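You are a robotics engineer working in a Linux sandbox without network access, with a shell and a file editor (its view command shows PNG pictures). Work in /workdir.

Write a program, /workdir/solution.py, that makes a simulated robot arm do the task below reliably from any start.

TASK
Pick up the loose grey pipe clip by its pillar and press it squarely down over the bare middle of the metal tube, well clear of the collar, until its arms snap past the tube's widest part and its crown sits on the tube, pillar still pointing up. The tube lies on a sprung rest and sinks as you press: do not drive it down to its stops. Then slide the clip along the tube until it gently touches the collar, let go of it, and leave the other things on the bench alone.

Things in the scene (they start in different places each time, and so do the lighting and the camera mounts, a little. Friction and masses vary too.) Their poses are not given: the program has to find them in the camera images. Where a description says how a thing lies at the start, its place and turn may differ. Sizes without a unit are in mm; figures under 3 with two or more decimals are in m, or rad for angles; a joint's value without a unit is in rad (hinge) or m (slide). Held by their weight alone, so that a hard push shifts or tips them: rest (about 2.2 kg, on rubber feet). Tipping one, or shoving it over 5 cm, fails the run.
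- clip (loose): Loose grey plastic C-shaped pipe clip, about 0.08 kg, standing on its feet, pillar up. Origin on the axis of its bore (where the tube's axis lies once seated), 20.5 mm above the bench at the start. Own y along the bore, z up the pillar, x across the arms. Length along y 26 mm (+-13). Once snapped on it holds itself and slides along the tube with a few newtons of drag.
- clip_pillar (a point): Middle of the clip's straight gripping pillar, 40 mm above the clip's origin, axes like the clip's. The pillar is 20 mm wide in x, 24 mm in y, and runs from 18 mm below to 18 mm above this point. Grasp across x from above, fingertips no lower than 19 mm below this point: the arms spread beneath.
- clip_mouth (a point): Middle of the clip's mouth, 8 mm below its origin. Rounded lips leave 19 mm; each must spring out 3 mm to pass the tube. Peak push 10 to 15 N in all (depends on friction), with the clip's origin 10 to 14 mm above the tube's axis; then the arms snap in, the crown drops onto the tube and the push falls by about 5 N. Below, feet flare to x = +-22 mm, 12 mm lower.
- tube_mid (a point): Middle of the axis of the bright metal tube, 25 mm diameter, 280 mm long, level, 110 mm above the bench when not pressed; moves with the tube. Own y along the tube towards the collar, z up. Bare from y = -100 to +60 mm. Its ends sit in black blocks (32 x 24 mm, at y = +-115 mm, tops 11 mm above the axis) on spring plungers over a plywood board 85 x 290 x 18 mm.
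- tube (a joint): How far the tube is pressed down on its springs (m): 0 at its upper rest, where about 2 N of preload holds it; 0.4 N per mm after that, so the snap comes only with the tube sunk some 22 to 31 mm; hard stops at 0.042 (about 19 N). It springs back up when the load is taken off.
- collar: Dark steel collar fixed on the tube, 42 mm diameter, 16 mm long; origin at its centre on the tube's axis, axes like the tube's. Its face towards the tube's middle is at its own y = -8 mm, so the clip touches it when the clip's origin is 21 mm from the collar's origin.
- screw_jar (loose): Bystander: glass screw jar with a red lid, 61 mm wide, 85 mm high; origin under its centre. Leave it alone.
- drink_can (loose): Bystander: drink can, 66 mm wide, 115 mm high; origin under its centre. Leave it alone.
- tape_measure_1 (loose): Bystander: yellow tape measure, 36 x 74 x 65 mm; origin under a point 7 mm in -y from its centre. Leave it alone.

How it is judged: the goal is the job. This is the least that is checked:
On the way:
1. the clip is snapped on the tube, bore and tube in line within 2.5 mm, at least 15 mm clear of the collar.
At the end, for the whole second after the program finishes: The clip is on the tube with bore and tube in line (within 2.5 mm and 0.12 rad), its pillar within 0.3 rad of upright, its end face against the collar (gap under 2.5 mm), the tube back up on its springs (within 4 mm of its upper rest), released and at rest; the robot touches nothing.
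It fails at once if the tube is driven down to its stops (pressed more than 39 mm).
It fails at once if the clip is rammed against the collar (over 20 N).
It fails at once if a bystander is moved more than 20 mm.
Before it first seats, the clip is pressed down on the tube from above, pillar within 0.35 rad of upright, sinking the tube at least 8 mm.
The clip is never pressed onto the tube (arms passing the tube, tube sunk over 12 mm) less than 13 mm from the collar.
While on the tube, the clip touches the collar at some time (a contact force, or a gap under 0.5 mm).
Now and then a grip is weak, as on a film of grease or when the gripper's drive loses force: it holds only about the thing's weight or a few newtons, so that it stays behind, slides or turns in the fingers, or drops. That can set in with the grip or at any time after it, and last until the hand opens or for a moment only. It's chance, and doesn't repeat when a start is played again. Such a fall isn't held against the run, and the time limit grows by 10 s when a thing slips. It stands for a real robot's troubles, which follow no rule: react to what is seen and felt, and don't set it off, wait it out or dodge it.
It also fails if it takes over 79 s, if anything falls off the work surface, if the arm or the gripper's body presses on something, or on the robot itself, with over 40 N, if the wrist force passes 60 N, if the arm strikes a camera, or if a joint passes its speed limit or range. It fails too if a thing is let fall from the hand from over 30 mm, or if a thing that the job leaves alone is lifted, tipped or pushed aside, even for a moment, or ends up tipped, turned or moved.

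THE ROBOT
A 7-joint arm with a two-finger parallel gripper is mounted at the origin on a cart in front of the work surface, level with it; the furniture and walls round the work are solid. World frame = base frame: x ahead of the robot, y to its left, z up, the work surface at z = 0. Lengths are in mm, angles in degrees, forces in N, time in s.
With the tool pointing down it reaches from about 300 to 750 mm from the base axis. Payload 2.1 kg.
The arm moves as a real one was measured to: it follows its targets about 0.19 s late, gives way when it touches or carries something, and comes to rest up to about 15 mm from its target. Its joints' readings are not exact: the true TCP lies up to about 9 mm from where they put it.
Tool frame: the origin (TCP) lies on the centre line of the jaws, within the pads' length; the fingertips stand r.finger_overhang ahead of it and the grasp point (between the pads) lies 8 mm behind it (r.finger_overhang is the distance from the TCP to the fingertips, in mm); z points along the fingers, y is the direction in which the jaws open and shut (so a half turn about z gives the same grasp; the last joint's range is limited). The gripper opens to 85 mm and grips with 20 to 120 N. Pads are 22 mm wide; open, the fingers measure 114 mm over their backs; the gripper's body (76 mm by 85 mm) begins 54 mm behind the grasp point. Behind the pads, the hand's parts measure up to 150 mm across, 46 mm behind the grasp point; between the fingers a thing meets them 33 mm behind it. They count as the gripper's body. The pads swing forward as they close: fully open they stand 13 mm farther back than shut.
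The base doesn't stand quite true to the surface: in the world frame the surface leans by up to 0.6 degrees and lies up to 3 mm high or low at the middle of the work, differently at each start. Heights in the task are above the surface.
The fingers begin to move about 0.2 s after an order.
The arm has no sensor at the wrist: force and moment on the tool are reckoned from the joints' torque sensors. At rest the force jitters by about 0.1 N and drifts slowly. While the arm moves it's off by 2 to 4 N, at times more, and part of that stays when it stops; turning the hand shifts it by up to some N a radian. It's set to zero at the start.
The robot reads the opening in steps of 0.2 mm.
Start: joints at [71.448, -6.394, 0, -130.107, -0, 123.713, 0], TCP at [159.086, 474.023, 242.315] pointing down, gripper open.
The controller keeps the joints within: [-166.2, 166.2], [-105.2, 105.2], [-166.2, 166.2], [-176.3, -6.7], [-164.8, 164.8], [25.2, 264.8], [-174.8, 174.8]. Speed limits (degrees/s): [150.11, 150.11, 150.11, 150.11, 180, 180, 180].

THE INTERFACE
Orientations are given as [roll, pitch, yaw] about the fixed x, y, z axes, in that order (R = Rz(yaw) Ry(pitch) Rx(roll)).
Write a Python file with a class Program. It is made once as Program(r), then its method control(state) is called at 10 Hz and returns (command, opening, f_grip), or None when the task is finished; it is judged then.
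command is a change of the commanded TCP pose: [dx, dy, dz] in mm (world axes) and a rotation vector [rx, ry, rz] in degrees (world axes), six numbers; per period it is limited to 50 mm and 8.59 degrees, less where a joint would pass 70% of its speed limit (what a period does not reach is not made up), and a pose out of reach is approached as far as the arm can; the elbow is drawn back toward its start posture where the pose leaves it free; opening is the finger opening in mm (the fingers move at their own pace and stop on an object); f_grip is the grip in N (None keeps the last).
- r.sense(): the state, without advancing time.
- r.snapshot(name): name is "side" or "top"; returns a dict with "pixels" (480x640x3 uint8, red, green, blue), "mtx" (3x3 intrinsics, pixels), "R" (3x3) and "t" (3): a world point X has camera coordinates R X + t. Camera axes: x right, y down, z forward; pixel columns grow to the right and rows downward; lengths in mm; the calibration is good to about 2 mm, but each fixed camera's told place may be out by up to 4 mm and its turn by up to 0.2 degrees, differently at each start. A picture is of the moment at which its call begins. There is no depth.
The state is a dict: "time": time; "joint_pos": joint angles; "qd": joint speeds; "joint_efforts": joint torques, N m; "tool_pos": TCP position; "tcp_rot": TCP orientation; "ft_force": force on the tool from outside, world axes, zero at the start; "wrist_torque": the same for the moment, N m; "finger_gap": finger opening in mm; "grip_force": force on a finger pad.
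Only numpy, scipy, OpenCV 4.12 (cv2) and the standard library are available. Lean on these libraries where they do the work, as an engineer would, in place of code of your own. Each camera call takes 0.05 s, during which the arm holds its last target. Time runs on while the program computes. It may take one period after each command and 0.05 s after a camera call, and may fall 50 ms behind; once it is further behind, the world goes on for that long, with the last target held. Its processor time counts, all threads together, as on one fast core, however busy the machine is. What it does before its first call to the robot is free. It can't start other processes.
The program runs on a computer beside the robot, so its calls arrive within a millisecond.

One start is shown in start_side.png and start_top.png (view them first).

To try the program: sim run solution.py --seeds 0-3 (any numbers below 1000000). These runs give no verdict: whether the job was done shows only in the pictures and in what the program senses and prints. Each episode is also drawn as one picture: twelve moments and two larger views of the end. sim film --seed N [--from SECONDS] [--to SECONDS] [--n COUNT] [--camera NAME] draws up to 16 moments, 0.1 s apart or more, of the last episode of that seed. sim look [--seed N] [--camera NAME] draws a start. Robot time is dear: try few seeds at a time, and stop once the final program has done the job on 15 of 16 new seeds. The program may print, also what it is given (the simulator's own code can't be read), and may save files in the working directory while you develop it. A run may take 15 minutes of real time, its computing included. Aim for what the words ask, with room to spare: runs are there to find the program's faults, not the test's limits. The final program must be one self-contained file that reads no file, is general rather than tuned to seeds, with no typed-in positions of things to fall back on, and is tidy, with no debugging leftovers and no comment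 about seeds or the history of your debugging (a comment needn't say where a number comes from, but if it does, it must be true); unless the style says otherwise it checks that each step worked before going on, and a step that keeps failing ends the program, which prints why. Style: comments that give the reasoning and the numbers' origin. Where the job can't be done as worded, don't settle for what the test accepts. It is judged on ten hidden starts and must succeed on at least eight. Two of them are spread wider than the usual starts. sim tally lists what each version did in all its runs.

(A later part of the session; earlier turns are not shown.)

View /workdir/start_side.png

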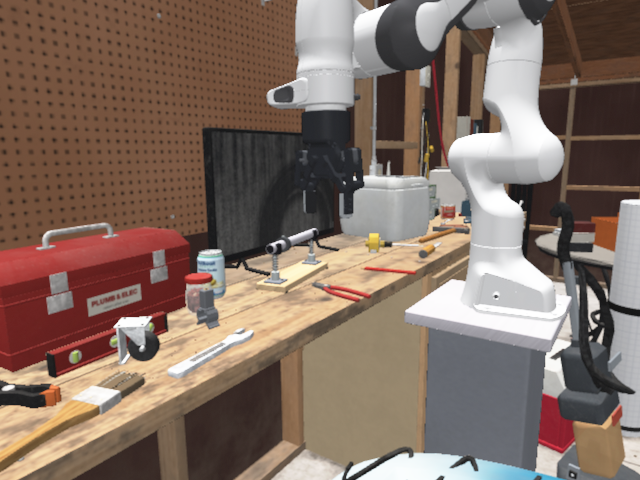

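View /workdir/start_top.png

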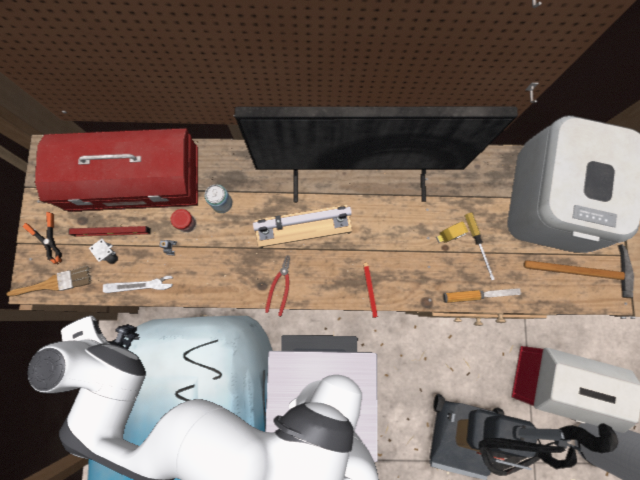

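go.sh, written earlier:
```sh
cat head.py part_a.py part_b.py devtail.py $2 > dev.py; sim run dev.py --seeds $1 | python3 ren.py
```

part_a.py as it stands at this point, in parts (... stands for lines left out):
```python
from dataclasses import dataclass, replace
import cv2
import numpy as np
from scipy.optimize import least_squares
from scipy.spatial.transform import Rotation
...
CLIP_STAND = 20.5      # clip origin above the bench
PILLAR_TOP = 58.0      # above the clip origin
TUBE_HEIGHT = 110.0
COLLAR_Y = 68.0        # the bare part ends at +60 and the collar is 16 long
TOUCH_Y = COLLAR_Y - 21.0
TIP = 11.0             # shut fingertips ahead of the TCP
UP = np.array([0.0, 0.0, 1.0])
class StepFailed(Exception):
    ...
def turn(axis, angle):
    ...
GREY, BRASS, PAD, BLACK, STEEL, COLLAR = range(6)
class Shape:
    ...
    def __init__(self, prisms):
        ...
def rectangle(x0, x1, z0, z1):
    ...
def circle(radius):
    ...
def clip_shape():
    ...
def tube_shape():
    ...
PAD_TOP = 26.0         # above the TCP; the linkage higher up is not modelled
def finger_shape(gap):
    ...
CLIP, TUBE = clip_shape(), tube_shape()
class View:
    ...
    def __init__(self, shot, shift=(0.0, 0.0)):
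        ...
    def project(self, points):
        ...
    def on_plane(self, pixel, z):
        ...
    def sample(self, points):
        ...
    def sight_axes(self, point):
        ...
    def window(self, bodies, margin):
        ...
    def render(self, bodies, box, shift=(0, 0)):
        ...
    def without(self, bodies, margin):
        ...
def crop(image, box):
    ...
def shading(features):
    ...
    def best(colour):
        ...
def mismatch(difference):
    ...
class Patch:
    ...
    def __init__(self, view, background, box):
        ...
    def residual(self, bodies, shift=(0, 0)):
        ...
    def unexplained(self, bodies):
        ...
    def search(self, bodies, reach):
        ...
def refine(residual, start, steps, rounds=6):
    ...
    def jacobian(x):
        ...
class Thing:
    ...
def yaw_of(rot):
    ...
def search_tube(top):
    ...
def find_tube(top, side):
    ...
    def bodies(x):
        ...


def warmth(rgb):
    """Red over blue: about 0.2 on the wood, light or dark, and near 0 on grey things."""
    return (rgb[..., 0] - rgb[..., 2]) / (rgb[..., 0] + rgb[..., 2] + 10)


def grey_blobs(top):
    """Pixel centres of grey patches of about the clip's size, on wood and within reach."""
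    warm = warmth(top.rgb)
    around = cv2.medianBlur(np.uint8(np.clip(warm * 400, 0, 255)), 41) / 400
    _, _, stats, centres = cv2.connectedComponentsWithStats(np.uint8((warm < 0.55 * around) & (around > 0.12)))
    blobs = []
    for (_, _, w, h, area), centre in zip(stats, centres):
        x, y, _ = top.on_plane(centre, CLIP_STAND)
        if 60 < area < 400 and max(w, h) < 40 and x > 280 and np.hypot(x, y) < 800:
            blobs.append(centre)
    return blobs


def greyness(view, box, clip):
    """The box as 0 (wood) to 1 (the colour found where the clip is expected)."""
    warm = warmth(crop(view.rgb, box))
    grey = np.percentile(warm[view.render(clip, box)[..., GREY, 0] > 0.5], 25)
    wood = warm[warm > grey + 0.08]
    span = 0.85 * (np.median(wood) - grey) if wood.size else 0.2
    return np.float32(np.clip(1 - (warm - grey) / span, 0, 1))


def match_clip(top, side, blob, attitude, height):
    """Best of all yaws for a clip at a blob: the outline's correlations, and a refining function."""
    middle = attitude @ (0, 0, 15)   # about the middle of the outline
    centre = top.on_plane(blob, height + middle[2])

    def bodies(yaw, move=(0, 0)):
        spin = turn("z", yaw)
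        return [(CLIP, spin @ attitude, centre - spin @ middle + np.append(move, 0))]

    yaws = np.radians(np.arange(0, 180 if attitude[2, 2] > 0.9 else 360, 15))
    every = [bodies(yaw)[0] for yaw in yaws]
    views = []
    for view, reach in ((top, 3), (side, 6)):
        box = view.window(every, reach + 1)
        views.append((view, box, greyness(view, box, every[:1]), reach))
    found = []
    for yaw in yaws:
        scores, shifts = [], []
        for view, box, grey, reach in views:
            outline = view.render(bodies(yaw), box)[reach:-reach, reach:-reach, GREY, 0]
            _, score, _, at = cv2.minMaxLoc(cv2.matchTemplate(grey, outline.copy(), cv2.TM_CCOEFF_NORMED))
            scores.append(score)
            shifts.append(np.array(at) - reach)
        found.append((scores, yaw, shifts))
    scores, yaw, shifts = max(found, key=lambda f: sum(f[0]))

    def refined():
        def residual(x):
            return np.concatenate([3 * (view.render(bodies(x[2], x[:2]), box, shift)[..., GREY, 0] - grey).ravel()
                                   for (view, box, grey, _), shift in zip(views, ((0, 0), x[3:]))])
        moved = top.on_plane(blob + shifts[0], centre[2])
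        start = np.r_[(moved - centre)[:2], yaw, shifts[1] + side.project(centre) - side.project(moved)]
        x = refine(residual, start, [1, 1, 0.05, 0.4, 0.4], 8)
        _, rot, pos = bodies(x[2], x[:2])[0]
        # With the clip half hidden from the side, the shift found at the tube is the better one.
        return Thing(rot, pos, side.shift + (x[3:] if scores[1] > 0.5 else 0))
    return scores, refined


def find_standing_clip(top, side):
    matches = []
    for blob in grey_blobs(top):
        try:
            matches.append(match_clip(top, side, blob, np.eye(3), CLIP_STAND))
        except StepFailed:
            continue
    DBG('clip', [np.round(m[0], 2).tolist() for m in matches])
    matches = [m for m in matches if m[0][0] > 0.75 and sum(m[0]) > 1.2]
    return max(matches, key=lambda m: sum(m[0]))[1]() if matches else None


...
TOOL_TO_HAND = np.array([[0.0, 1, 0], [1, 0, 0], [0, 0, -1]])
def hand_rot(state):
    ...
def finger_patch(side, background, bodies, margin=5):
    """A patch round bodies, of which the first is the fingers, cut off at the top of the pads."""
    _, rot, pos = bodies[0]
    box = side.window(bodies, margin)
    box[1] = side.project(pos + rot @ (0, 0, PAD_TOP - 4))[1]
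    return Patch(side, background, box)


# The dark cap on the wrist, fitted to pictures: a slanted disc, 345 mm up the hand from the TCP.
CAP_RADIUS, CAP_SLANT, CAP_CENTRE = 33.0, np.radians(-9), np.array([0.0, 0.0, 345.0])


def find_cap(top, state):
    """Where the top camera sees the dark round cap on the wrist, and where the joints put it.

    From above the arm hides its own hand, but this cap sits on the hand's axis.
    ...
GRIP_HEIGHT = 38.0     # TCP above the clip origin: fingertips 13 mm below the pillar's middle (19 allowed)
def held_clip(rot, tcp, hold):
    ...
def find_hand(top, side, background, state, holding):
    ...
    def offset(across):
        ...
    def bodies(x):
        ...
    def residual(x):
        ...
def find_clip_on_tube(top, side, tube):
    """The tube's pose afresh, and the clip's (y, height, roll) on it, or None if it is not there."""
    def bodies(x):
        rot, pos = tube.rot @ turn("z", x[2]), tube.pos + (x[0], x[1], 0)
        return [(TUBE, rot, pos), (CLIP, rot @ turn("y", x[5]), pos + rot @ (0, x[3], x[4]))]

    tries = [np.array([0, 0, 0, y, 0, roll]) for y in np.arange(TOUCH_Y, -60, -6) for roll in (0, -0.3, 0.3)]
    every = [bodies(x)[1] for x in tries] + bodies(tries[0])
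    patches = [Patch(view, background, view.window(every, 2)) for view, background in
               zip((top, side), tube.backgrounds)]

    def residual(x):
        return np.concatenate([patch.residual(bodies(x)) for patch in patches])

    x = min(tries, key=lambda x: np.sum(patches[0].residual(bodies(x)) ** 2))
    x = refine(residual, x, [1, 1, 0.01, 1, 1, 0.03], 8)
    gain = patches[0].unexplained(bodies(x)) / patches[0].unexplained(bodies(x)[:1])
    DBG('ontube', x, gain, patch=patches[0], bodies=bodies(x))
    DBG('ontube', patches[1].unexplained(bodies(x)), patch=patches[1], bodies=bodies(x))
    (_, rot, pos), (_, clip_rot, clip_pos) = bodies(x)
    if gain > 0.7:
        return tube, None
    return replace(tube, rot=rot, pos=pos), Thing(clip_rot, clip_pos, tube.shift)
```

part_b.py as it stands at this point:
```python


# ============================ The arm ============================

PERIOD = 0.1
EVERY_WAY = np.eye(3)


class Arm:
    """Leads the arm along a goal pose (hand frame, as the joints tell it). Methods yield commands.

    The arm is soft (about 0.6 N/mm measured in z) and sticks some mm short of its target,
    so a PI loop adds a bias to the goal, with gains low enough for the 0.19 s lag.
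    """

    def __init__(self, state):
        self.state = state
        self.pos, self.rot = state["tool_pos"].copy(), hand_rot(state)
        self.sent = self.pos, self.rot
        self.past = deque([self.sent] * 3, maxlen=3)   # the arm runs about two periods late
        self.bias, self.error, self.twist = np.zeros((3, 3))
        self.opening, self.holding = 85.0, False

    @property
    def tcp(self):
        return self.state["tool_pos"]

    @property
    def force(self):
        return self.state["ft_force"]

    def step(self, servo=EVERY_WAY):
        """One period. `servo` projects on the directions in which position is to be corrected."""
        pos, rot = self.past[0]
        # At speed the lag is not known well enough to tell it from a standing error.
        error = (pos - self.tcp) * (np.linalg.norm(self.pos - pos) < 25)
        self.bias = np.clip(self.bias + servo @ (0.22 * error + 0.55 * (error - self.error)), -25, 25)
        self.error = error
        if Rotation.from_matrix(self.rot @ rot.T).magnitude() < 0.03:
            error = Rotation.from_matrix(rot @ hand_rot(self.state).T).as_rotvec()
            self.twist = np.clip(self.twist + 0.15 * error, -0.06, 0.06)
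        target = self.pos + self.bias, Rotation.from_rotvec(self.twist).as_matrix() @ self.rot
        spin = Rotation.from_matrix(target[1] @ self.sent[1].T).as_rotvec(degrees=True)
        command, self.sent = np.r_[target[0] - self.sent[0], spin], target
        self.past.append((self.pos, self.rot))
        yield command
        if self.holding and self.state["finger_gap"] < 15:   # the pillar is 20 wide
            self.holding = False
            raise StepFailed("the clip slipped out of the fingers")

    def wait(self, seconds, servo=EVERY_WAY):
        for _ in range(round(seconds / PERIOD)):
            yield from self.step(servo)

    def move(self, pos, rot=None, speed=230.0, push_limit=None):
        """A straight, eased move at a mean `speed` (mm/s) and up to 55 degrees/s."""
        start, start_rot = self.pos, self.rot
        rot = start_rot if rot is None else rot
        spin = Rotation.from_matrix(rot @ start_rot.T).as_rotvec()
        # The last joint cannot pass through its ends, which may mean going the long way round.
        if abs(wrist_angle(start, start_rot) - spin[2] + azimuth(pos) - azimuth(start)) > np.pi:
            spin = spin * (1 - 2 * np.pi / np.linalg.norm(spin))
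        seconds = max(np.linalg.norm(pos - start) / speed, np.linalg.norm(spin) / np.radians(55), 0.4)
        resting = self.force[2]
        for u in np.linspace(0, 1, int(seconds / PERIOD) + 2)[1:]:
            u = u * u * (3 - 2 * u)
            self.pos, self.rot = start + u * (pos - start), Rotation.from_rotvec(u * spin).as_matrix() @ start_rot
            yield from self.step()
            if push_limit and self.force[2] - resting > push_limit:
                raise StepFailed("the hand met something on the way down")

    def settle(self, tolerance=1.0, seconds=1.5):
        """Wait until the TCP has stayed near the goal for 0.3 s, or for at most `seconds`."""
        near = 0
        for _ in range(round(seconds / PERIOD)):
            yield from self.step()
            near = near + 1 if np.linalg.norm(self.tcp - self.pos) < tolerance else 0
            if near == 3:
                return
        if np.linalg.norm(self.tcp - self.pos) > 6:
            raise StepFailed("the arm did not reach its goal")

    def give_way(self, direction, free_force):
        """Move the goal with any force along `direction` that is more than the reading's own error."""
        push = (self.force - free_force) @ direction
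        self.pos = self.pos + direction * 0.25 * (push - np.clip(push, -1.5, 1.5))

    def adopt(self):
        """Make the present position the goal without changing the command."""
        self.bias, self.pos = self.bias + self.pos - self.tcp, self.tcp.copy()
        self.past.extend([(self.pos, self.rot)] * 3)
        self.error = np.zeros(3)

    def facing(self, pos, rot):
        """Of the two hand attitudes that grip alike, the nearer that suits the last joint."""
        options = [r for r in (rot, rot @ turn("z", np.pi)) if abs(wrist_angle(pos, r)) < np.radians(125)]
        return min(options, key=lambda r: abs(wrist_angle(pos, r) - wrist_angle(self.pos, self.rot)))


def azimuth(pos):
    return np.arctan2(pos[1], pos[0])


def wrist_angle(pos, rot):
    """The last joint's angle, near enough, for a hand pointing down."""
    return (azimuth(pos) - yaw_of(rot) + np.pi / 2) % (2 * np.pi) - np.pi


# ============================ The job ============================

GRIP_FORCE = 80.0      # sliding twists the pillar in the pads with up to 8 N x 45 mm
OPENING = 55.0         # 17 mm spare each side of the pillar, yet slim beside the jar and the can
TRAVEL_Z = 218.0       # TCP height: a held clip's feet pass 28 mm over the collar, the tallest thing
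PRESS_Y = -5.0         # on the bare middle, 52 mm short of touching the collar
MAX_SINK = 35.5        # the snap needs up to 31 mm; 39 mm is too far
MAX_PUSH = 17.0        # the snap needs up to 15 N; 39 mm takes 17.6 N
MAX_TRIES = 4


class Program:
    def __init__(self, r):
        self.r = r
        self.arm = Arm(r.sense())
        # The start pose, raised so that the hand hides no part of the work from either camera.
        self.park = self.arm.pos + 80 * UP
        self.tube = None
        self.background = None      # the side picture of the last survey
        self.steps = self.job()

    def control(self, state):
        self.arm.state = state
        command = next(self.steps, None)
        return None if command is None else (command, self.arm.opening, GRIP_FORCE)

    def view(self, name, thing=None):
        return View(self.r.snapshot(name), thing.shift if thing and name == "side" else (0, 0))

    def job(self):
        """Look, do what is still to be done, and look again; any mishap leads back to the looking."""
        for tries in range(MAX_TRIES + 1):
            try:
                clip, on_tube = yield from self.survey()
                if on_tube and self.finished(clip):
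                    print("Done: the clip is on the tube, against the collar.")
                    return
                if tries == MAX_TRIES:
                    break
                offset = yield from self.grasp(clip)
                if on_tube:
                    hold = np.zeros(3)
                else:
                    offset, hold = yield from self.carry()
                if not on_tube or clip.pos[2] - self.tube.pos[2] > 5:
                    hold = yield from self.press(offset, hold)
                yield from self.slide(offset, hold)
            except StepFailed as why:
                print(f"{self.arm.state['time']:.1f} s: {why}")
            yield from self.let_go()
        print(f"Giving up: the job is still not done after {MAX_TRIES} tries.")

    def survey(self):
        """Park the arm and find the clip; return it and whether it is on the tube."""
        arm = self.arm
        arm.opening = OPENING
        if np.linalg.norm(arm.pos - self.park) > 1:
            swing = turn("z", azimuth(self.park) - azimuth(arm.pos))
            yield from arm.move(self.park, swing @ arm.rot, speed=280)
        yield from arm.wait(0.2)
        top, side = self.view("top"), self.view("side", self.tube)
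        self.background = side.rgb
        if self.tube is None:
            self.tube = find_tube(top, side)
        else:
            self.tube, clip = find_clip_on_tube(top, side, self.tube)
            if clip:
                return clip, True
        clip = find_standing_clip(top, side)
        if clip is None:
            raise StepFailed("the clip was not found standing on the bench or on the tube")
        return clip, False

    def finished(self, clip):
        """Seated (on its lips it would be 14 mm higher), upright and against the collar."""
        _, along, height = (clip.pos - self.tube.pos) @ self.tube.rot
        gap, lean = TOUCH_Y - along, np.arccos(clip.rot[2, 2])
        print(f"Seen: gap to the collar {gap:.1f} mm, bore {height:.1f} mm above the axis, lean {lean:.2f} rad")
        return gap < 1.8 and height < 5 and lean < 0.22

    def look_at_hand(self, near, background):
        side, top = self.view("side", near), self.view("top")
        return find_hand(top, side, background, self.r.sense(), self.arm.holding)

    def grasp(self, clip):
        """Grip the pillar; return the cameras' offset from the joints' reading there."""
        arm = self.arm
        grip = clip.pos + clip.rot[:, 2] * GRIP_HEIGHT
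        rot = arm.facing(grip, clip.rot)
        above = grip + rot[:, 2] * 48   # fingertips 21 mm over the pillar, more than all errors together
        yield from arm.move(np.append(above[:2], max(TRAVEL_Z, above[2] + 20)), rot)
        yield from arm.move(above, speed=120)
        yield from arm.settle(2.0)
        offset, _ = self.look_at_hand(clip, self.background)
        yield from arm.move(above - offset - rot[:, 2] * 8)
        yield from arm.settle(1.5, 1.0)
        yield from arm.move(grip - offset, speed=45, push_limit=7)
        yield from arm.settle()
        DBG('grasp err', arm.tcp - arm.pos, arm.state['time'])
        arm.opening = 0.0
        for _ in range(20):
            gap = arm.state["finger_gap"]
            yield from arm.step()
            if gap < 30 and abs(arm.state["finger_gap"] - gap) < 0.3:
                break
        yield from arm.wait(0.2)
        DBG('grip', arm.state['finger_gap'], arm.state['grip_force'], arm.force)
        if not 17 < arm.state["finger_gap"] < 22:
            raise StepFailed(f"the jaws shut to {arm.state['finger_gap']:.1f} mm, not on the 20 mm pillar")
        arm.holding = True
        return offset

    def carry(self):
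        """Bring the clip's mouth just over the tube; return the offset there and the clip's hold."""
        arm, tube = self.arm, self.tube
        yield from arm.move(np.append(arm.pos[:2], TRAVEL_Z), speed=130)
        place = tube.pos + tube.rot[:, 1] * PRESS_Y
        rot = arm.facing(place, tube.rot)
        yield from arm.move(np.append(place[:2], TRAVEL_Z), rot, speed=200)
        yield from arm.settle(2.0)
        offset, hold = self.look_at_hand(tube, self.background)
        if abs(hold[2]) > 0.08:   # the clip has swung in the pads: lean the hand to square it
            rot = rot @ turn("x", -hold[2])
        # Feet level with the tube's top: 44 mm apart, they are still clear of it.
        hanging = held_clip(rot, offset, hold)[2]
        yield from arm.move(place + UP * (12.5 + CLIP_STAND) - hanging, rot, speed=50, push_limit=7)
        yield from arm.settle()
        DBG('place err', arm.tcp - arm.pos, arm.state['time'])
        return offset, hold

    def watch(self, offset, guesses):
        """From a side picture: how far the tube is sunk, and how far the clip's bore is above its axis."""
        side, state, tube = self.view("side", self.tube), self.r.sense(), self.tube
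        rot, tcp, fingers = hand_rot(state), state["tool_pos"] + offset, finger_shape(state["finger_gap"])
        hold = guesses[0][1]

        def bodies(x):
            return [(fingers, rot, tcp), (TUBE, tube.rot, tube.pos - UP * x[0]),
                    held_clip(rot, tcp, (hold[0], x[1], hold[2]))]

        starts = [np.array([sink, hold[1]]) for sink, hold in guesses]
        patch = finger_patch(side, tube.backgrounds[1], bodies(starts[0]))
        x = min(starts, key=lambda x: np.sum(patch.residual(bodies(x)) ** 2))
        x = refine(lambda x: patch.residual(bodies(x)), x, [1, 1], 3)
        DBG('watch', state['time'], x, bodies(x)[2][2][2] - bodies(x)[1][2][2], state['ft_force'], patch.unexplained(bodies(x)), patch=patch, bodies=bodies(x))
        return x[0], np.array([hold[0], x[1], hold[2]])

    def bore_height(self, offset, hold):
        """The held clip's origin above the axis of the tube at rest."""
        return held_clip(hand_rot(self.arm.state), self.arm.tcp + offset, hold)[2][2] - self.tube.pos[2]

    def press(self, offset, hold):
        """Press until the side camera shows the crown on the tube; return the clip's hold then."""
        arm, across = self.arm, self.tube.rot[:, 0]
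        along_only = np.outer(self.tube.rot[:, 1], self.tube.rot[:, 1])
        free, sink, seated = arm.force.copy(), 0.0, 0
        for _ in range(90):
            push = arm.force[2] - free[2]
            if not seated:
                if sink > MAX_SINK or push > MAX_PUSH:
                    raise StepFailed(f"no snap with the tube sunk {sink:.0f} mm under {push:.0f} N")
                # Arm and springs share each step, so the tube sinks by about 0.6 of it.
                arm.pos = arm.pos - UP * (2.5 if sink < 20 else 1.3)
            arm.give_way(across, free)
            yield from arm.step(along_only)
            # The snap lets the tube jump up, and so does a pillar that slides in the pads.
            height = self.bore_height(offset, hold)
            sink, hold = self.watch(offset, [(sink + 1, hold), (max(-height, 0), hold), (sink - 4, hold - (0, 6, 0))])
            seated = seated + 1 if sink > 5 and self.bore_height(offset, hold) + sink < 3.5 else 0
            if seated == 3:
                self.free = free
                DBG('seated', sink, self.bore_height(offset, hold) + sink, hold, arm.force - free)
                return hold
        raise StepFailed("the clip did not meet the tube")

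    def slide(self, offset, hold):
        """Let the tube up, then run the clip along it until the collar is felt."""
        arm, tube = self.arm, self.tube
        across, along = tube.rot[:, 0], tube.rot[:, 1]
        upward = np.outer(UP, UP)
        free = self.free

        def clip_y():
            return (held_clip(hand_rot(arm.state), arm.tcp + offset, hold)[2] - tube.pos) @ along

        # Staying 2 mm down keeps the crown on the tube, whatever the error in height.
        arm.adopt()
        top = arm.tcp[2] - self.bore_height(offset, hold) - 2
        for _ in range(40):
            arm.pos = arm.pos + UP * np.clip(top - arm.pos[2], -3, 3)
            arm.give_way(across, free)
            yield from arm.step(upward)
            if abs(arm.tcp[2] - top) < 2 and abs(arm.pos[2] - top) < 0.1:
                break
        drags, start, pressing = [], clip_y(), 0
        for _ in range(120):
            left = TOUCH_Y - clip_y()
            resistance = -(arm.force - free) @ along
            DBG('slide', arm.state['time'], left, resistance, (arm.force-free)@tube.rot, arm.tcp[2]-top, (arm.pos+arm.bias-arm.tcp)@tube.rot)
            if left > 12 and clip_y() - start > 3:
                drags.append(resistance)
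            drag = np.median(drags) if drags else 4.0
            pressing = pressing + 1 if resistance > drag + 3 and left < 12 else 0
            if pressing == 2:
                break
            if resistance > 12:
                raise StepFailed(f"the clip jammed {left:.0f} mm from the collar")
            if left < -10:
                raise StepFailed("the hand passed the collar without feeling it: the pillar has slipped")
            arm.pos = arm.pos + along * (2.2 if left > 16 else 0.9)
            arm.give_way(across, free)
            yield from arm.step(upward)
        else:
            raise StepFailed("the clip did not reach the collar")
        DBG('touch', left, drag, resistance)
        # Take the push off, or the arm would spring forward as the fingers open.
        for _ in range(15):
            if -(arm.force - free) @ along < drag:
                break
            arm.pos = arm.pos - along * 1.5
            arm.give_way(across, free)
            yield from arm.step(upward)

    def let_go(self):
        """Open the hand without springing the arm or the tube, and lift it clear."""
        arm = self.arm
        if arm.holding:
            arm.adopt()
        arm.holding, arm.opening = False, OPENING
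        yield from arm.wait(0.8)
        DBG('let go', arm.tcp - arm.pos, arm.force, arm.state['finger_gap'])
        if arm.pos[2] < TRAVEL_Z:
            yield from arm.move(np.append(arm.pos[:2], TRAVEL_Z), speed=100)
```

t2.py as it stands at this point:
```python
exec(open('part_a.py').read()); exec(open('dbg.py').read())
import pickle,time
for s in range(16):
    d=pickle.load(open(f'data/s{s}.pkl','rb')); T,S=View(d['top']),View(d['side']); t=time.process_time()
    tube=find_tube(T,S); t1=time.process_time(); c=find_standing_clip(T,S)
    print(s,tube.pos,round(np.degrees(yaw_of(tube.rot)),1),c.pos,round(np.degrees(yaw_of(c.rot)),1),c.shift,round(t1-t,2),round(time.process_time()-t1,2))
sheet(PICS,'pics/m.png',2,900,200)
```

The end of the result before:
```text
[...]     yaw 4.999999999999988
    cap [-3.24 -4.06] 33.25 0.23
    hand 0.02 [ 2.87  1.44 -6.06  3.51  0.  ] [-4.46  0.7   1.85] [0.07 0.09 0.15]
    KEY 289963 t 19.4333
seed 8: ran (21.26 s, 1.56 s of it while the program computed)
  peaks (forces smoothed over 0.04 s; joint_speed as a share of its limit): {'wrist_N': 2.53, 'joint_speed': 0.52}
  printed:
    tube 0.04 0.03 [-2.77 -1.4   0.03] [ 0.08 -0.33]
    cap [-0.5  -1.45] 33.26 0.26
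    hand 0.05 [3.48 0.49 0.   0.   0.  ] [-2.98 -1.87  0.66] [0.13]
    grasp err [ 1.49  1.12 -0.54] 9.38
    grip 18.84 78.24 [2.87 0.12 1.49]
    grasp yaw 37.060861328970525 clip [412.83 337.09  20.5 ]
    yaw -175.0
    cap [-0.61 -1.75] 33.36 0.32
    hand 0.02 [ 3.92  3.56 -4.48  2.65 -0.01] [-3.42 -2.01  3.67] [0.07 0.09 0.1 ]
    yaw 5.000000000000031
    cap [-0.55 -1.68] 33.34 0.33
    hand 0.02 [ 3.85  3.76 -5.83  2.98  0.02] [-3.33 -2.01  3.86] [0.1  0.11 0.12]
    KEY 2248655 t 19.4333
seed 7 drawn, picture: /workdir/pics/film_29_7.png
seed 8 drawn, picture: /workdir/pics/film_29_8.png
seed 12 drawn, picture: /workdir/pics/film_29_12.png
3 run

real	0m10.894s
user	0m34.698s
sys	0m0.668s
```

```bash
cd /workdir; python3 - <<'E'
s=open('part_a.py').read()
s=s.replace("# The dark cap on the wrist, fitted to pictures: a slanted disc, 345 mm up the hand from the TCP.","# The dark cap on the wrist is a slanted disc up the hand from the TCP. Size, slant and height\n# are fitted to pictures; the 5 mm aside is the mean miss of trial grasps made without it.")
s=s.replace("np.array([0.0, 0.0, 345.0])","np.array([5.0, 0.0, 345.0])")
a=s.index("def grey_blobs"); b=s.index("def greyness")
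s=s[:a]+'''def grey_blobs(top, count=8):
    """Pixels at the most clip-sized patches of dull grey on the wood within the arm's reach."""
    warm = warmth(top.rgb)
    around = cv2.medianBlur(np.uint8(np.clip(warm * 400, 0, 255)), 41) / 400
    grey = np.float32((warm < 0.55 * around) & (top.rgb[..., 2] < 190))
    score = (cv2.GaussianBlur(grey, (0, 0), 4) - cv2.GaussianBlur(grey, (0, 0), 10)) * (around > 0.12)
    rows, cols = np.nonzero((score == cv2.dilate(score, np.ones((9, 9)))) & (score > 0.15))
    blobs = []
    for i in np.argsort(-score[rows, cols]):
        blob = np.array([cols[i], rows[i]], float)
        x, y, _ = top.on_plane(blob, CLIP_STAND)
        if x > 280 and np.hypot(x, y) < 780:
            blobs.append(blob)
    return blobs[:count]


'''+s[b:]
s=s.replace("((top, 3), (side, 6))","((top, 4), (side, 8))")
s=s.replace('''    gain = patches[0].unexplained(bodies(x)) / patches[0].unexplained(bodies(x)[:1])
''','''    spot = Patch(top, tube.backgrounds[0], top.window(bodies(x)[1:], 1))
    gain = spot.unexplained(bodies(x)) / spot.unexplained(bodies(x)[:1])
''')
open('part_a.py','w').write(s)

s=open('part_b.py').read()
a=s.index("    def job(self)"); b=s.index("    def survey")
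s=s[:a]+'''    def job(self):
        """Look, do what is still to be done, and look again; any mishap leads back to the looking."""
        for tries in range(MAX_TRIES + 1):
            try:
                clip, self.seated = yield from self.survey()
                if self.seated and self.finished(clip):
                    print("Done: the clip is on the tube, against the collar.")
                    return
                if tries == MAX_TRIES:
                    break
                yield from self.grasp(clip)
                if self.seated:
                    yield from self.set_upright(clip)
                else:
                    yield from self.carry()
                    yield from self.press()
                yield from self.slide()
            except StepFailed as why:
                print(f"{self.arm.state['time']:.1f} s: {why}")
            yield from self.let_go()
        print(f"Giving up: the job is still not done after {MAX_TRIES} tries.")

'''+s[b:]
s=s[:s.index("class Program")]+'''class Program:
    def __init__(self, r):
        self.r = r
        self.arm = Arm(r.sense())
        # The start pose, raised so that the hand hides no part of the work from either camera.
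        self.park = self.arm.pos + 80 * UP
        self.tube = None
        self.background = None      # the side picture of the last survey
        self.offset = np.zeros(3)   # the TCP as the cameras see it, less the joints' reading
        self.hold = np.zeros(3)     # how the clip sits in the pads: see held_clip
        self.free = np.zeros(3)     # the force reading with nothing touched; it shifts as the hand turns
        self.picked = None          # the arm's pose when it took the clip from the bench
        self.seated = self.touched = False
        self.steps = self.job()

'''+s[s.index("    def control(self"):s.index("    def survey")]+'''    def survey(self):
        """Park the arm and find the clip; return it and whether it is snapped on the tube."""
        arm = self.arm
        arm.opening = OPENING
        if np.linalg.norm(arm.pos - self.park) > 1:
            swing = azimuth(self.park) - azimuth(arm.pos)
            yield from arm.move(self.park, turn("z", yaw_of(arm.rot) + swing), speed=280)
        yield from arm.wait(0.2)
        top, side = self.view("top"), self.view("side", self.tube)
        self.background = side.rgb
        if self.tube is None:
            self.tube = find_tube(top, side)
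        else:
            self.tube, clip = find_clip_on_tube(top, side, self.tube)
            if clip:
                return clip, clip.pos[2] - self.tube.pos[2] < 6   # perched on its lips it is 17 mm up
        clip = find_standing_clip(top, side)
        if clip is None:
            raise StepFailed("the clip was not found standing on the bench or on the tube")
        return clip, False

    def finished(self, clip):
        """Upright and at the collar. The picture is good to about 0.5 mm: too little to prove a touch."""
        gap = TOUCH_Y - (clip.pos - self.tube.pos) @ self.tube.rot[:, 1]
        lean = np.arccos(min(clip.rot[2, 2], 1))
        print(f"Seen: the clip is on the tube, {gap:.1f} mm from the collar, leaning {lean:.2f} rad.")
        return gap < (1.5 if self.touched else 0.3) and lean < 0.2

    def look_at_hand(self, near):
        side, top = self.view("side", near), self.view("top")
        self.offset, self.hold = find_hand(top, side, self.background, self.r.sense(), self.arm.holding)

    def clip_place(self):
        """The held clip's origin in the frame of the tube at rest."""
        origin = held_clip(hand_rot(self.arm.state), self.arm.tcp + self.offset, self.hold)[2]
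        return (origin - self.tube.pos) @ self.tube.rot

    def grasp(self, clip):
        """Hover over the pillar, correct by what the cameras see of the hand, go down and grip."""
        arm = self.arm
        grip = clip.pos + clip.rot[:, 2] * GRIP_HEIGHT
        rot = arm.facing(grip, clip.rot)
        above = grip + rot[:, 2] * 48   # fingertips 17 mm or more over the pillar
        yield from arm.move(np.append(above[:2], max(TRAVEL_Z, above[2] + 20)), rot)
        yield from arm.move(above, speed=120)
        yield from arm.settle(2.0, 1.0)
        self.look_at_hand(clip)
        yield from arm.move(above - self.offset - rot[:, 2] * 8)
        yield from arm.settle(1.5, 1.0)
        yield from arm.move(grip - self.offset, speed=45, push_limit=7)
        yield from arm.settle()
        DBG('grasp err', arm.tcp - arm.pos, arm.state['time'])
        self.free, self.hold = arm.force.copy(), np.zeros(3)
        yield from self.grip()
        if clip.pos[2] < TUBE_HEIGHT / 2:
            self.picked = arm.pos, arm.rot

    def grip(self):
        """Shut the jaws on the pillar; if they come up short of force, open them and try again."""
        arm = self.arm
        for last in (False, False, True):
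            arm.opening = 0.0
            yield from arm.wait(0.8)   # 0.2 s to start and 0.3 s to travel, as timed
            gap, force = arm.state["finger_gap"], arm.state["grip_force"]
            DBG('grip', gap, force, arm.force - self.free)
            if not 17 < gap < 22:
                raise StepFailed(f"the jaws shut to {gap:.1f} mm, not on the 20 mm pillar")
            if force > GRIP_FORCE / 2 or last:
                break
            print(f"{arm.state['time']:.1f} s: the grip is only {force:.0f} N; gripping again")
            arm.opening = OPENING
            yield from arm.wait(0.6)
        arm.holding = True

    def set_upright(self, clip):
        """Roll a clip that was gripped on the tube about the tube's axis until its pillar is up."""
        if clip.rot[2, 2] < np.cos(0.08):
            upright = self.arm.facing(clip.pos, self.tube.rot)
            yield from self.arm.move(clip.pos + UP * GRIP_HEIGHT - self.offset, upright, speed=10)

    def carry(self):
        """Bring the clip's mouth just over the tube, square to it."""
        arm, tube = self.arm, self.tube
        yield from arm.move(np.append(arm.pos[:2], TRAVEL_Z), speed=130)
        place = tube.pos + tube.rot[:, 1] * PRESS_Y
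        rot = arm.facing(place, tube.rot)
        yield from arm.move(np.append(place[:2], TRAVEL_Z), rot, speed=200)
        yield from arm.settle(2.0, 1.0)
        self.look_at_hand(tube)
        if abs(self.hold[2]) > 0.12:   # the clip has swung in the pads: lean the hand to square it
            rot = rot @ turn("x", -self.hold[2])
        # Feet level with the tube's top: 44 mm apart, they are still clear of it.
        hanging = held_clip(rot, self.offset, self.hold)[2]
        yield from arm.move(place + UP * (12.5 + CLIP_STAND) - hanging, rot, speed=50, push_limit=7)
        yield from arm.settle()
        DBG('place err', arm.tcp - arm.pos, arm.state['time'])
        self.free = arm.force.copy()

    def watch(self, sink):
        """From a side picture, update how deep the clip sits in the pads; return the tube's sink."""
        side, state, tube = self.view("side", self.tube), self.r.sense(), self.tube
        rot, tcp, fingers = hand_rot(state), state["tool_pos"] + self.offset, finger_shape(state["finger_gap"])
        along, down, swing = self.hold

        def bodies(x):
            return [(fingers, rot, tcp), (TUBE, tube.rot, tube.pos - UP * x[0]),
                    held_clip(rot, tcp, (along, x[1], swing))]

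        # Since the last picture the tube has sunk on, or it has jumped up: into the clip,
        # or with the clip because the pillar slid in the pads.
        starts = np.array([(sink + 1, down), (max(-self.clip_place()[2], 0), down), (sink - 4, down - 6)])
        patch = finger_patch(side, tube.backgrounds[1], bodies(starts[0]))
        x = min(starts, key=lambda x: np.sum(patch.residual(bodies(x)) ** 2))
        x = refine(lambda x: patch.residual(bodies(x)), x, [1, 1], 3)
        DBG('watch', state['time'], x, bodies(x)[2][2][2] - bodies(x)[1][2][2], state['ft_force'] - self.free, patch.unexplained(bodies(x)), patch=patch, bodies=bodies(x))
        self.hold = np.array([along, x[1], swing])
        return x[0]

    def press(self):
        """Press until three side pictures in a row show the crown on the tube."""
        arm, (across, along, _) = self.arm, self.tube.rot.T
        sink, seen = 0.0, 0
        for _ in range(90):
            push = arm.force[2] - self.free[2]
            if not seen:
                if sink > MAX_SINK or push > MAX_PUSH:
                    raise StepFailed(f"no snap with the tube sunk {sink:.0f} mm under {push:.0f} N")
                # Arm and springs share each step, so the tube sinks by about 0.6 of it.
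                arm.pos = arm.pos - UP * (2.5 if sink < 20 else 1.3)
            arm.give_way(across, self.free)
            yield from arm.step(np.outer(along, along))
            sink = self.watch(sink)
            # Until the snap the bore stays 10 mm or more above the axis, and after it none.
            seen = seen + 1 if sink > 5 and self.clip_place()[2] + sink < 4.5 else 0
            if seen == 3:
                DBG('seated', sink, self.clip_place() + (0, 0, sink), self.hold, arm.force - self.free)
                self.seated = True
                return
        raise StepFailed("the clip did not meet the tube")

    def slide(self):
        """Let the tube up, then run the clip along it until the collar is felt."""
        arm, (across, along, _) = self.arm, self.tube.rot.T

        def follow(move):
            """Height is held; across the tube the hand yields, since some 7 N would tip the rest."""
            arm.pos = arm.pos + move
            arm.give_way(across, self.free)
            yield from arm.step(np.outer(UP, UP))

        def resistance():
            return (self.free - arm.force) @ along

        # Staying 2 mm down keeps the crown on the tube despite the error in height.
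        arm.adopt()
        level = arm.tcp[2] - self.clip_place()[2] - 2
        for _ in range(40):
            yield from follow(UP * np.clip(level - arm.pos[2], -3, 3))
            if abs(arm.tcp[2] - level) < 2:
                break
        else:
            raise StepFailed("the tube did not come back up")

        drags, start, felt = [], self.clip_place()[1], 0
        for _ in range(120):
            left = TOUCH_Y - self.clip_place()[1]
            DBG('slide', arm.state['time'], left, resistance(), (arm.force-self.free)@self.tube.rot, arm.tcp[2]-level)
            # The collar is expected within 12 mm of where the cameras put it.
            if left > 12 and TOUCH_Y - left - start > 3:
                drags.append(resistance())
            drag = np.median(drags) if drags else 4.0   # 4 N is the usual drag, as measured
            felt = felt + 1 if left < 12 and resistance() > drag + 3 else 0
            if felt == 2:
                break
            if resistance() > 12:
                raise StepFailed(f"the clip jammed {left:.0f} mm from the collar")
            if left < -12:
                raise StepFailed("the hand passed the collar without feeling it: the pillar has slipped")
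            yield from follow(along * (2.2 if left > 16 else 0.9))
        else:
            raise StepFailed("the clip did not reach the collar")
        self.touched = True
        DBG('touch', left, drag, resistance())

        # Take the push off, or the arm would spring forward as the fingers open.
        for _ in range(15):
            if resistance() < drag:
                break
            yield from follow(along * -1.5)

    def put_back(self):
        """Stand a clip that would not go on where it came from, rather than let it fall."""
        arm, (pos, rot) = self.arm, self.picked
        arm.adopt()
        yield from arm.move(np.append(arm.pos[:2], TRAVEL_Z), speed=60)
        rot = rot @ turn("x", -self.hold[2])
        yield from arm.move(np.append(pos[:2], TRAVEL_Z), rot)
        # It may have slid in the pads by up to 30 mm, so the bench is found by touch.
        yield from arm.move(pos + UP * 30, speed=120)
        yield from arm.wait(0.3)
        free = arm.force[2]
        while arm.force[2] - free < 4 and arm.pos[2] > pos[2] - 15:
            arm.pos = arm.pos - UP * 2
            yield from arm.step()

    def let_go(self):
        """Open the hand where the clip is safe, and lift it clear."""
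        arm = self.arm
        if arm.holding and not self.seated:
            try:
                yield from self.put_back()
            except StepFailed as why:
                print(f"{arm.state['time']:.1f} s: {why}")
        arm.adopt()
        arm.holding, arm.opening = False, OPENING
        yield from arm.wait(0.7)
        DBG('let go', arm.tcp - arm.pos, arm.force - self.free, arm.state['finger_gap'])
        if arm.pos[2] < TRAVEL_Z:
            yield from arm.move(np.append(arm.pos[:2], TRAVEL_Z), speed=100)
'''
open('part_b.py','w').write(s)
E
cat > t7.py <<'E'
exec(open('head.py').read()+open('part_a.py').read()); exec(open('dbg.py').read())
import pickle,time
D=DBG
for s in range(16):
    d=pickle.load(open(f'data/s{s}.pkl','rb')); T,S=View(d['top']),View(d['side']); DBG=lambda *a,**k:None
    tube=find_tube(T,S); DBG=lambda *a,**k:print(*a) if len(a)==3 or a[0]=='clip' else None
    c=find_standing_clip(T,S); print(s,c.pos,round(np.degrees(yaw_of(c.rot)),1),c.shift)
    if s<6:
        find_clip_on_tube(T,S,tube)
        log,shots,P,L=pickle.load(open(f'keep/s{s}_r.pkl','rb')); find_clip_on_tube(View(shots[-2][1]),View(shots[-1][1],tube.shift),tube)
E
OMP_NUM_THREADS=1 python3 t7.py
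```

```text
clip [[0.67, 0.46], [0.59, 0.31], [0.92, 0.7], [0.55, 0.52], [0.53, 0.67], [0.43, 0.42], [0.66, 0.19], [0.67, 0.35]]
0 [515.01 390.93  20.5 ] 55.9 [1.86 0.82]
ontube [  0.06  -0.08  -0.   -55.     2.37  -0.23] 18.008842
ontube [ 0.08 -0.1  -0.   47.37  0.7   0.01] 0.054886013
clip [[0.7, 0.47], [0.55, 0.41], [0.63, 0.58], [0.93, 0.89], [0.53, 0.64], [0.41, 0.48], [0.39, 0.31], [0.62, 0.27]]
1 [413.74 252.41  20.5 ] 80.6 [ 1.1  -0.93]
ontube [ 0.01  0.13  0.   69.21  8.76 -0.25] 1.9592611
ontube [ 0.   -0.01 -0.   47.    0.    0.  ] 0.06609971
clip [[0.64, 0.46], [0.55, 0.28], [0.62, 0.37], [0.92, 0.87], [0.51, 0.66], [0.44, 0.47], [0.67, 0.18], [0.64, 0.4]]
2 [460.5  342.85  20.5 ] 145.6 [-0.17  0.58]
ontube [ 0.02 -0.07  0.   49.01  2.03 -0.38] 3.917374
ontube [ 0.09 -0.24 -0.   47.01  0.65 -0.01] 0.066715896
clip [[0.56, 0.27], [0.54, 0.51], [0.58, 0.6], [0.89, 0.92], [0.47, 0.63], [0.66, 0.19], [0.63, 0.53], [0.5, 0.32]]
3 [373.56 351.92  20.5 ] 48.2 [-1.4  -0.03]
ontube [ 0.01 -0.06 -0.   59.25  5.96 -0.3 ] 2.8055382
ontube [ 0.04 -0.14 -0.   47.03  0.8   0.  ] 0.06466988
clip [[0.66, 0.48], [0.66, 0.46], [0.59, 0.36], [0.91, 0.92], [0.52, 0.56], [0.39, 0.29], [0.63, 0.14], [0.64, 0.53]]
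4 [454.9  342.77  20.5 ] 17.2 [ 0.26 -0.99]
ontube [-0.  -0.   0.  23.  -0.  -0.3] 4.6803136
ontube [ 0.05 -0.54  0.   47.96  1.4   0.01] 0.042330932
clip [[0.55, 0.47], [0.51, 0.34], [0.53, 0.38], [0.93, 0.73], [0.53, 0.66], [0.6, 0.28], [0.57, 0.34], [0.37, 0.3]]
5 [398.1  315.06  20.5 ] 37.2 [ 0.05 -0.79]
ontube [  0.01  -0.08   0.   -54.63   3.58  -0.35] 10.8306465
ontube [ 0.12 -0.19 -0.   47.46  0.41  0.01] 0.071704336
clip [[0.55, 0.65], [0.55, 0.45], [0.54, 0.49], [0.92, 0.78], [0.51, 0.61], [0.63, 0.19], [0.66, 0.37], [0.65, 0.37]]
6 [478.78 334.64  20.5 ] 167.9 [-0.56 -2.73]
clip [[0.57, 0.49], [0.57, 0.34], [0.55, 0.49], [0.9, 0.91], [0.53, 0.62], [0.67, 0.28], [0.66, 0.13], [0.39, 0.57]]
7 [435.93 351.52  20.5 ] 28.9 [-1.17 -1.26]
clip [[0.52, 0.57], [0.62, 0.42], [0.54, 0.31], [0.94, 0.71], [0.5, 0.64], [0.68, 0.2], [0.65, 0.43], [0.62, 0.12]]
8 [413.01 337.27  20.5 ] 35.9 [ 0.27 -0.85]
clip [[0.66, 0.48], [0.59, 0.32], [0.58, 0.51], [0.55, 0.59], [0.9, 0.72], [0.68, 0.37], [0.65, 0.15], [0.66, 0.5]]
9 [516.89 307.11  20.5 ] 110.6 [-0.78  2.6 ]
clip [[0.48, 0.58], [0.55, 0.39], [0.47, 0.57], [0.92, 0.96], [0.46, 0.58], [0.31, 0.39], [0.45, 0.59], [0.66, 0.13]]
10 [365.89 400.1   20.5 ] 122.2 [-0.24 -0.89]
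clip [[0.52, 0.46], [0.67, 0.49], [0.66, 0.48], [0.89, 0.93], [0.47, 0.61], [0.39, 0.27], [0.37, 0.43], [0.66, 0.2]]
11 [537.79 281.6   20.5 ] 154.9 [-5.1  -0.43]
clip [[0.48, 0.55], [0.57, 0.4], [0.51, 0.67], [0.92, 0.83], [0.56, 0.64], [0.44, 0.49], [0.67, 0.31], [0.35, 0.34]]
12 [441.58 308.55  20.5 ] 148.3 [-0.31 -0.91]
clip [[0.53, 0.48], [0.55, 0.45], [0.52, 0.48], [0.93, 0.78], [0.49, 0.64], [0.62, 0.23], [0.66, 0.5], [0.66, 0.12]]
13 [441.31 416.55  20.5 ] 144.7 [ 4.27 -0.94]
clip [[0.58, 0.55], [0.51, 0.57], [0.89, 0.82], [0.55, 0.61], [0.52, 0.62], [0.37, 0.42], [0.4, 0.29], [0.57, 0.48]]
14 [568.73 284.88  20.5 ] 167.7 [-0.4   0.06]
clip [[0.61, 0.47], [0.93, 0.72], [0.52, 0.35], [0.51, 0.56], [0.5, 0.67], [0.68, 0.3], [0.63, 0.27], [0.38, 0.31]]
15 [454.99 302.22  20.5 ] 167.7 [0.2  1.32]
```

```bash
cd /workdir; sed -i 's/count=8/count=10/; s/if gain > 0.7/if gain > 0.5/; s/m\[0\]\[0\] > 0.75/m[0][0] > 0.77/' part_a.py; sh go.sh 20-27 | grep -v -e drawn -e '    cap' -e printed -e 'ontube 0' -e '    tube'
```

```text
seed 20: ran (36.1 s, 1.3 s of it while the program computed)
  peaks (forces smoothed over 0.04 s; joint_speed as a share of its limit): {'wrist_N': 11.01, 'joint_speed': 0.31}
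    hand 0.08 [4.71 2.08 0.   0.   0.  ] [-6.79  0.43  3.36] [0.12]
    grasp err [ 1.39  1.34 -0.42] 9.52
    grip 19.04 78.66 [-0.25  0.2   1.36]
    hand 0.02 [ 1.24  1.43 -2.67  0.38  0.04] [-2.84  2.08  1.78] [0.08 0.11 0.12]
    place err [ 1.47  0.29 -0.54] 17.7
    seated 18.35 [-1.73 -6.05  2.31] [-2.67 -1.93  0.04] [-0.34  0.26 10.28]
    touch -0.86 3.75 7.46
    let go [-3.68  3.02 -3.37] [-0.72 -0.7   1.24] 55.06
    ontube [-0.04 -0.12 -0.   47.33  0.01  0.01] 0.07
    Seen: the clip is on the tube, -0.3 mm from the collar, leaning 0.01 rad.
    Done: the clip is on the tube, against the collar.
    KEY 971411 t 34.4
seed 21: ran (33.61 s, 2.01 s of it while the program computed)
  peaks (forces smoothed over 0.04 s; joint_speed as a share of its limit): {'wrist_N': 11.26, 'joint_speed': 0.36}
    hand 0.04 [-5.18 -1.33  0.    0.    0.  ] [-0.58  8.88  0.27] [0.11]
    grasp err [0.54 1.1  0.05] 7.63
    grip 18.84 79.05 [-0.33  0.51  2.41]
    hand 0.02 [-5.59  2.04  0.07  2.41  0.  ] [1.24 7.89 2.56] [0.07 0.11 0.12]
    place err [0.39 0.19 0.03] 14.97
    seated 19.96 [-0.47 -4.54  1.09] [0.07 1.07 0.  ] [-0.52 -0.05 10.55]
    touch 0.98 3.18 6.6
    let go [-0.87 -0.08 -2.05] [ 0.14 -1.31  0.99] 55.06
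    ontube [ 0.31 -0.24  0.   46.92 -0.48  0.02] 0.06
    Seen: the clip is on the tube, 0.1 mm from the collar, leaning 0.02 rad.
    Done: the clip is on the tube, against the collar.
    KEY 78459 t 31.8583
seed 22: ran (35.65 s, 1.35 s of it while the program computed)
  peaks (forces smoothed over 0.04 s; joint_speed as a share of its limit): {'wrist_N': 12.02, 'joint_speed': 0.3}
    hand 0.05 [5.77 1.62 0.   0.   0.  ] [-7.12 -0.54  2.73] [0.07]
    grasp err [ 0.67  0.75 -1.2 ] 8.53
    grip 18.84 78.88 [0.39 0.24 0.51]
    hand 0.02 [ 1.76  4.66  2.52  2.37 -0.03] [-3.75  2.2   5.05] [0.09 0.09 0.12]
    place err [ 0.97  1.09 -0.46] 16.97
    seated 21.02 [-1.38 -6.04  1.28] [ 2.52  0.24 -0.03] [-1.4  -0.51 11.8 ]
    touch -0.05 3.92 7.32
    let go [-3.85  0.35 -3.31] [ 1.5  -0.04  0.82] 55.06
    ontube [ 0.11 -0.03 -0.   47.33  0.81 -0.01] 0.08
    Seen: the clip is on the tube, -0.3 mm from the collar, leaning 0.01 rad.
    Done: the clip is on the tube, against the collar.
    KEY 1395454 t 33.9833
seed 23: ran (36.38 s, 1.83 s of it while the program computed)
  peaks (forces smoothed over 0.04 s; joint_speed as a share of its limit): {'wrist_N': 12.14, 'joint_speed': 0.28}
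    hand 0.05 [ 1.59 -0.88  0.    0.    0.  ] [-3.22  0.76 -0.23] [0.09]
    grasp err [0.39 0.33 0.27] 9.02
    grip 18.84 78.85 [-0.25  0.01  1.28]
    hand 0.01 [-0.3  -0.95  2.68  2.63 -0.01] [-0.59  1.28 -0.83] [0.05 0.08 0.12]
    place err [ 1.64  0.76 -0.17] 17.13
    seated 21.28 [ 0.6  -4.9  -0.39] [ 2.68  1.59 -0.01] [-1.05  1.41 10.87]
    touch 2.57 3.83 7.13
    let go [-0.96  0.82 -3.26] [-0.3  -0.2   2.44] 55.06
    ontube [-0.02 -0.02 -0.   46.61  0.36  0.  ] 0.04
    Seen: the clip is on the tube, 0.4 mm from the collar, leaning 0.00 rad.
    Done: the clip is on the tube, against the collar.
    KEY 1451281 t 34.475
seed 24: ran (36.39 s, 1.44 s of it while the program computed)
  peaks (forces smoothed over 0.04 s; joint_speed as a share of its limit): {'wrist_N': 10.79, 'joint_speed': 0.32}
    hand 0.05 [ 0.32 -4.5   0.    0.    0.  ] [-6.94  7.52 -1.91] [0.1]
    grasp err [ 0.08  0.32 -0.85] 9.94
    grip 18.84 78.73 [-0.4  -0.73 -0.32]
    hand 0.02 [-3.17  2.45 -3.68  2.28  0.06] [-2.99 10.06  3.57] [0.06 0.1  0.11]
    place err [0.94 1.11 0.24] 18.11
    seated 17.93 [-0.78 -6.01  1.15] [-3.68 -0.12  0.06] [-0.81  0.64 10.26]
    touch -0.91 3.63 7.02
    let go [-3.9   3.56 -3.77] [ 1.01 -0.43  0.76] 55.06
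    ontube [ 0.09 -0.05 -0.   46.88  0.1  -0.  ] 0.07
    Seen: the clip is on the tube, 0.1 mm from the collar, leaning 0.00 rad.
    Done: the clip is on the tube, against the collar.
    KEY 3436289 t 34.7583
seed 25: ran (35.81 s, 1.31 s of it while the program computed)
  peaks (forces smoothed over 0.04 s; joint_speed as a share of its limit): {'wrist_N': 12.9, 'joint_speed': 0.28}
    hand 0.07 [ 6.4  -0.78  0.    0.    0.  ] [-9.84  1.7   1.22] [0.1]
    grasp err [ 0.87  0.72 -0.68] 8.57
    grip 18.84 78.75 [ 0.53 -0.35  0.43]
    hand 0.01 [ 1.69  2.66  0.2   1.58 -0.03] [-6.62  6.55  3.73] [0.07 0.08 0.11]
    place err [ 1.99  0.2  -1.22] 16.15
    seated 22.94 [-1.31 -5.91  0.02] [ 0.2   0.84 -0.03] [-1.96 -0.55 12.32]
    touch -0.49 5.56 9.39
    let go [-3.92  4.36 -3.36] [ 0.05 -1.77  2.02] 55.06
    ontube [ 0.22 -0.15 -0.   47.15 -0.25  0.01] 0.09
    Seen: the clip is on the tube, -0.2 mm from the collar, leaning 0.01 rad.
    Done: the clip is on the tube, against the collar.
    KEY 484929 t 34.15
seed 26: ran (36.66 s, 1.21 s of it while the program computed)
  peaks (forces smoothed over 0.04 s; joint_speed as a share of its limit): {'wrist_N': 12.2, 'joint_speed': 0.3}
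    hand 0.06 [-0.15  0.49  0.    0.    0.  ] [-6.96  7.08  2.89] [0.11]
    grasp err [ 0.58  0.49 -0.31] 7.82
    grip 19.46 37.94 [ 0.48 -0.87 -0.69]
    8.6 s: the grip is only 38 N; gripping again
    grip 18.84 78.52 [ 0.8  -0.71  0.54]
    hand 0.01 [-0.    3.72  1.92  3.39  0.02] [-5.74  8.49  4.71] [0.06 0.07 0.08]
    place err [ 1.78  0.58 -0.07] 17.49
    seated 21.92 [-0.68 -6.63  0.34] [1.92 1.99 0.02] [-1.82 -0.18 12.48]
    touch 0.86 3.51 7.4
    let go [-2.73  0.91 -2.4 ] [ 1.46 -0.89  2.08] 55.06
    ontube [ 0.1  -0.    0.   47.06 -0.44  0.  ] 0.14
    Seen: the clip is on the tube, -0.1 mm from the collar, leaning 0.00 rad.
    Done: the clip is on the tube, against the collar.
    KEY 2164081 t 34.9417
seed 27: ran (37.02 s, 1.37 s of it while the program computed)
  peaks (forces smoothed over 0.04 s; joint_speed as a share of its limit): {'wrist_N': 13.14, 'joint_speed': 0.24}
    hand 0.04 [-3.7  -6.45  0.    0.    0.  ] [-3.24  7.32 -4.89] [0.1]
    grasp err [-2.35  1.27  0.22] 8.69
    grip 18.84 79.69 [ 0.44 -1.62  2.53]
    hand 0.02 [-5.44  0.53  4.62  3.08 -0.02] [1.46 7.36 1.01] [0.09 0.1  0.11]
    place err [ 0.35 -0.1  -0.39] 17.21
    seated 24.55 [-0.95 -5.79  0.7 ] [ 4.62  1.44 -0.02] [-1.24  0.86 11.43]
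    touch -0.78 4.81 8.46
    let go [-4.23  2.22 -3.72] [-1.12 -0.99  0.85] 55.06
    ontube [ 0.07 -0.21 -0.   47.02  0.62  0.  ] 0.05
    Seen: the clip is on the tube, -0.0 mm from the collar, leaning 0.00 rad.
    Done: the clip is on the tube, against the collar.
    KEY 695628 t 35.3583
8 run
```

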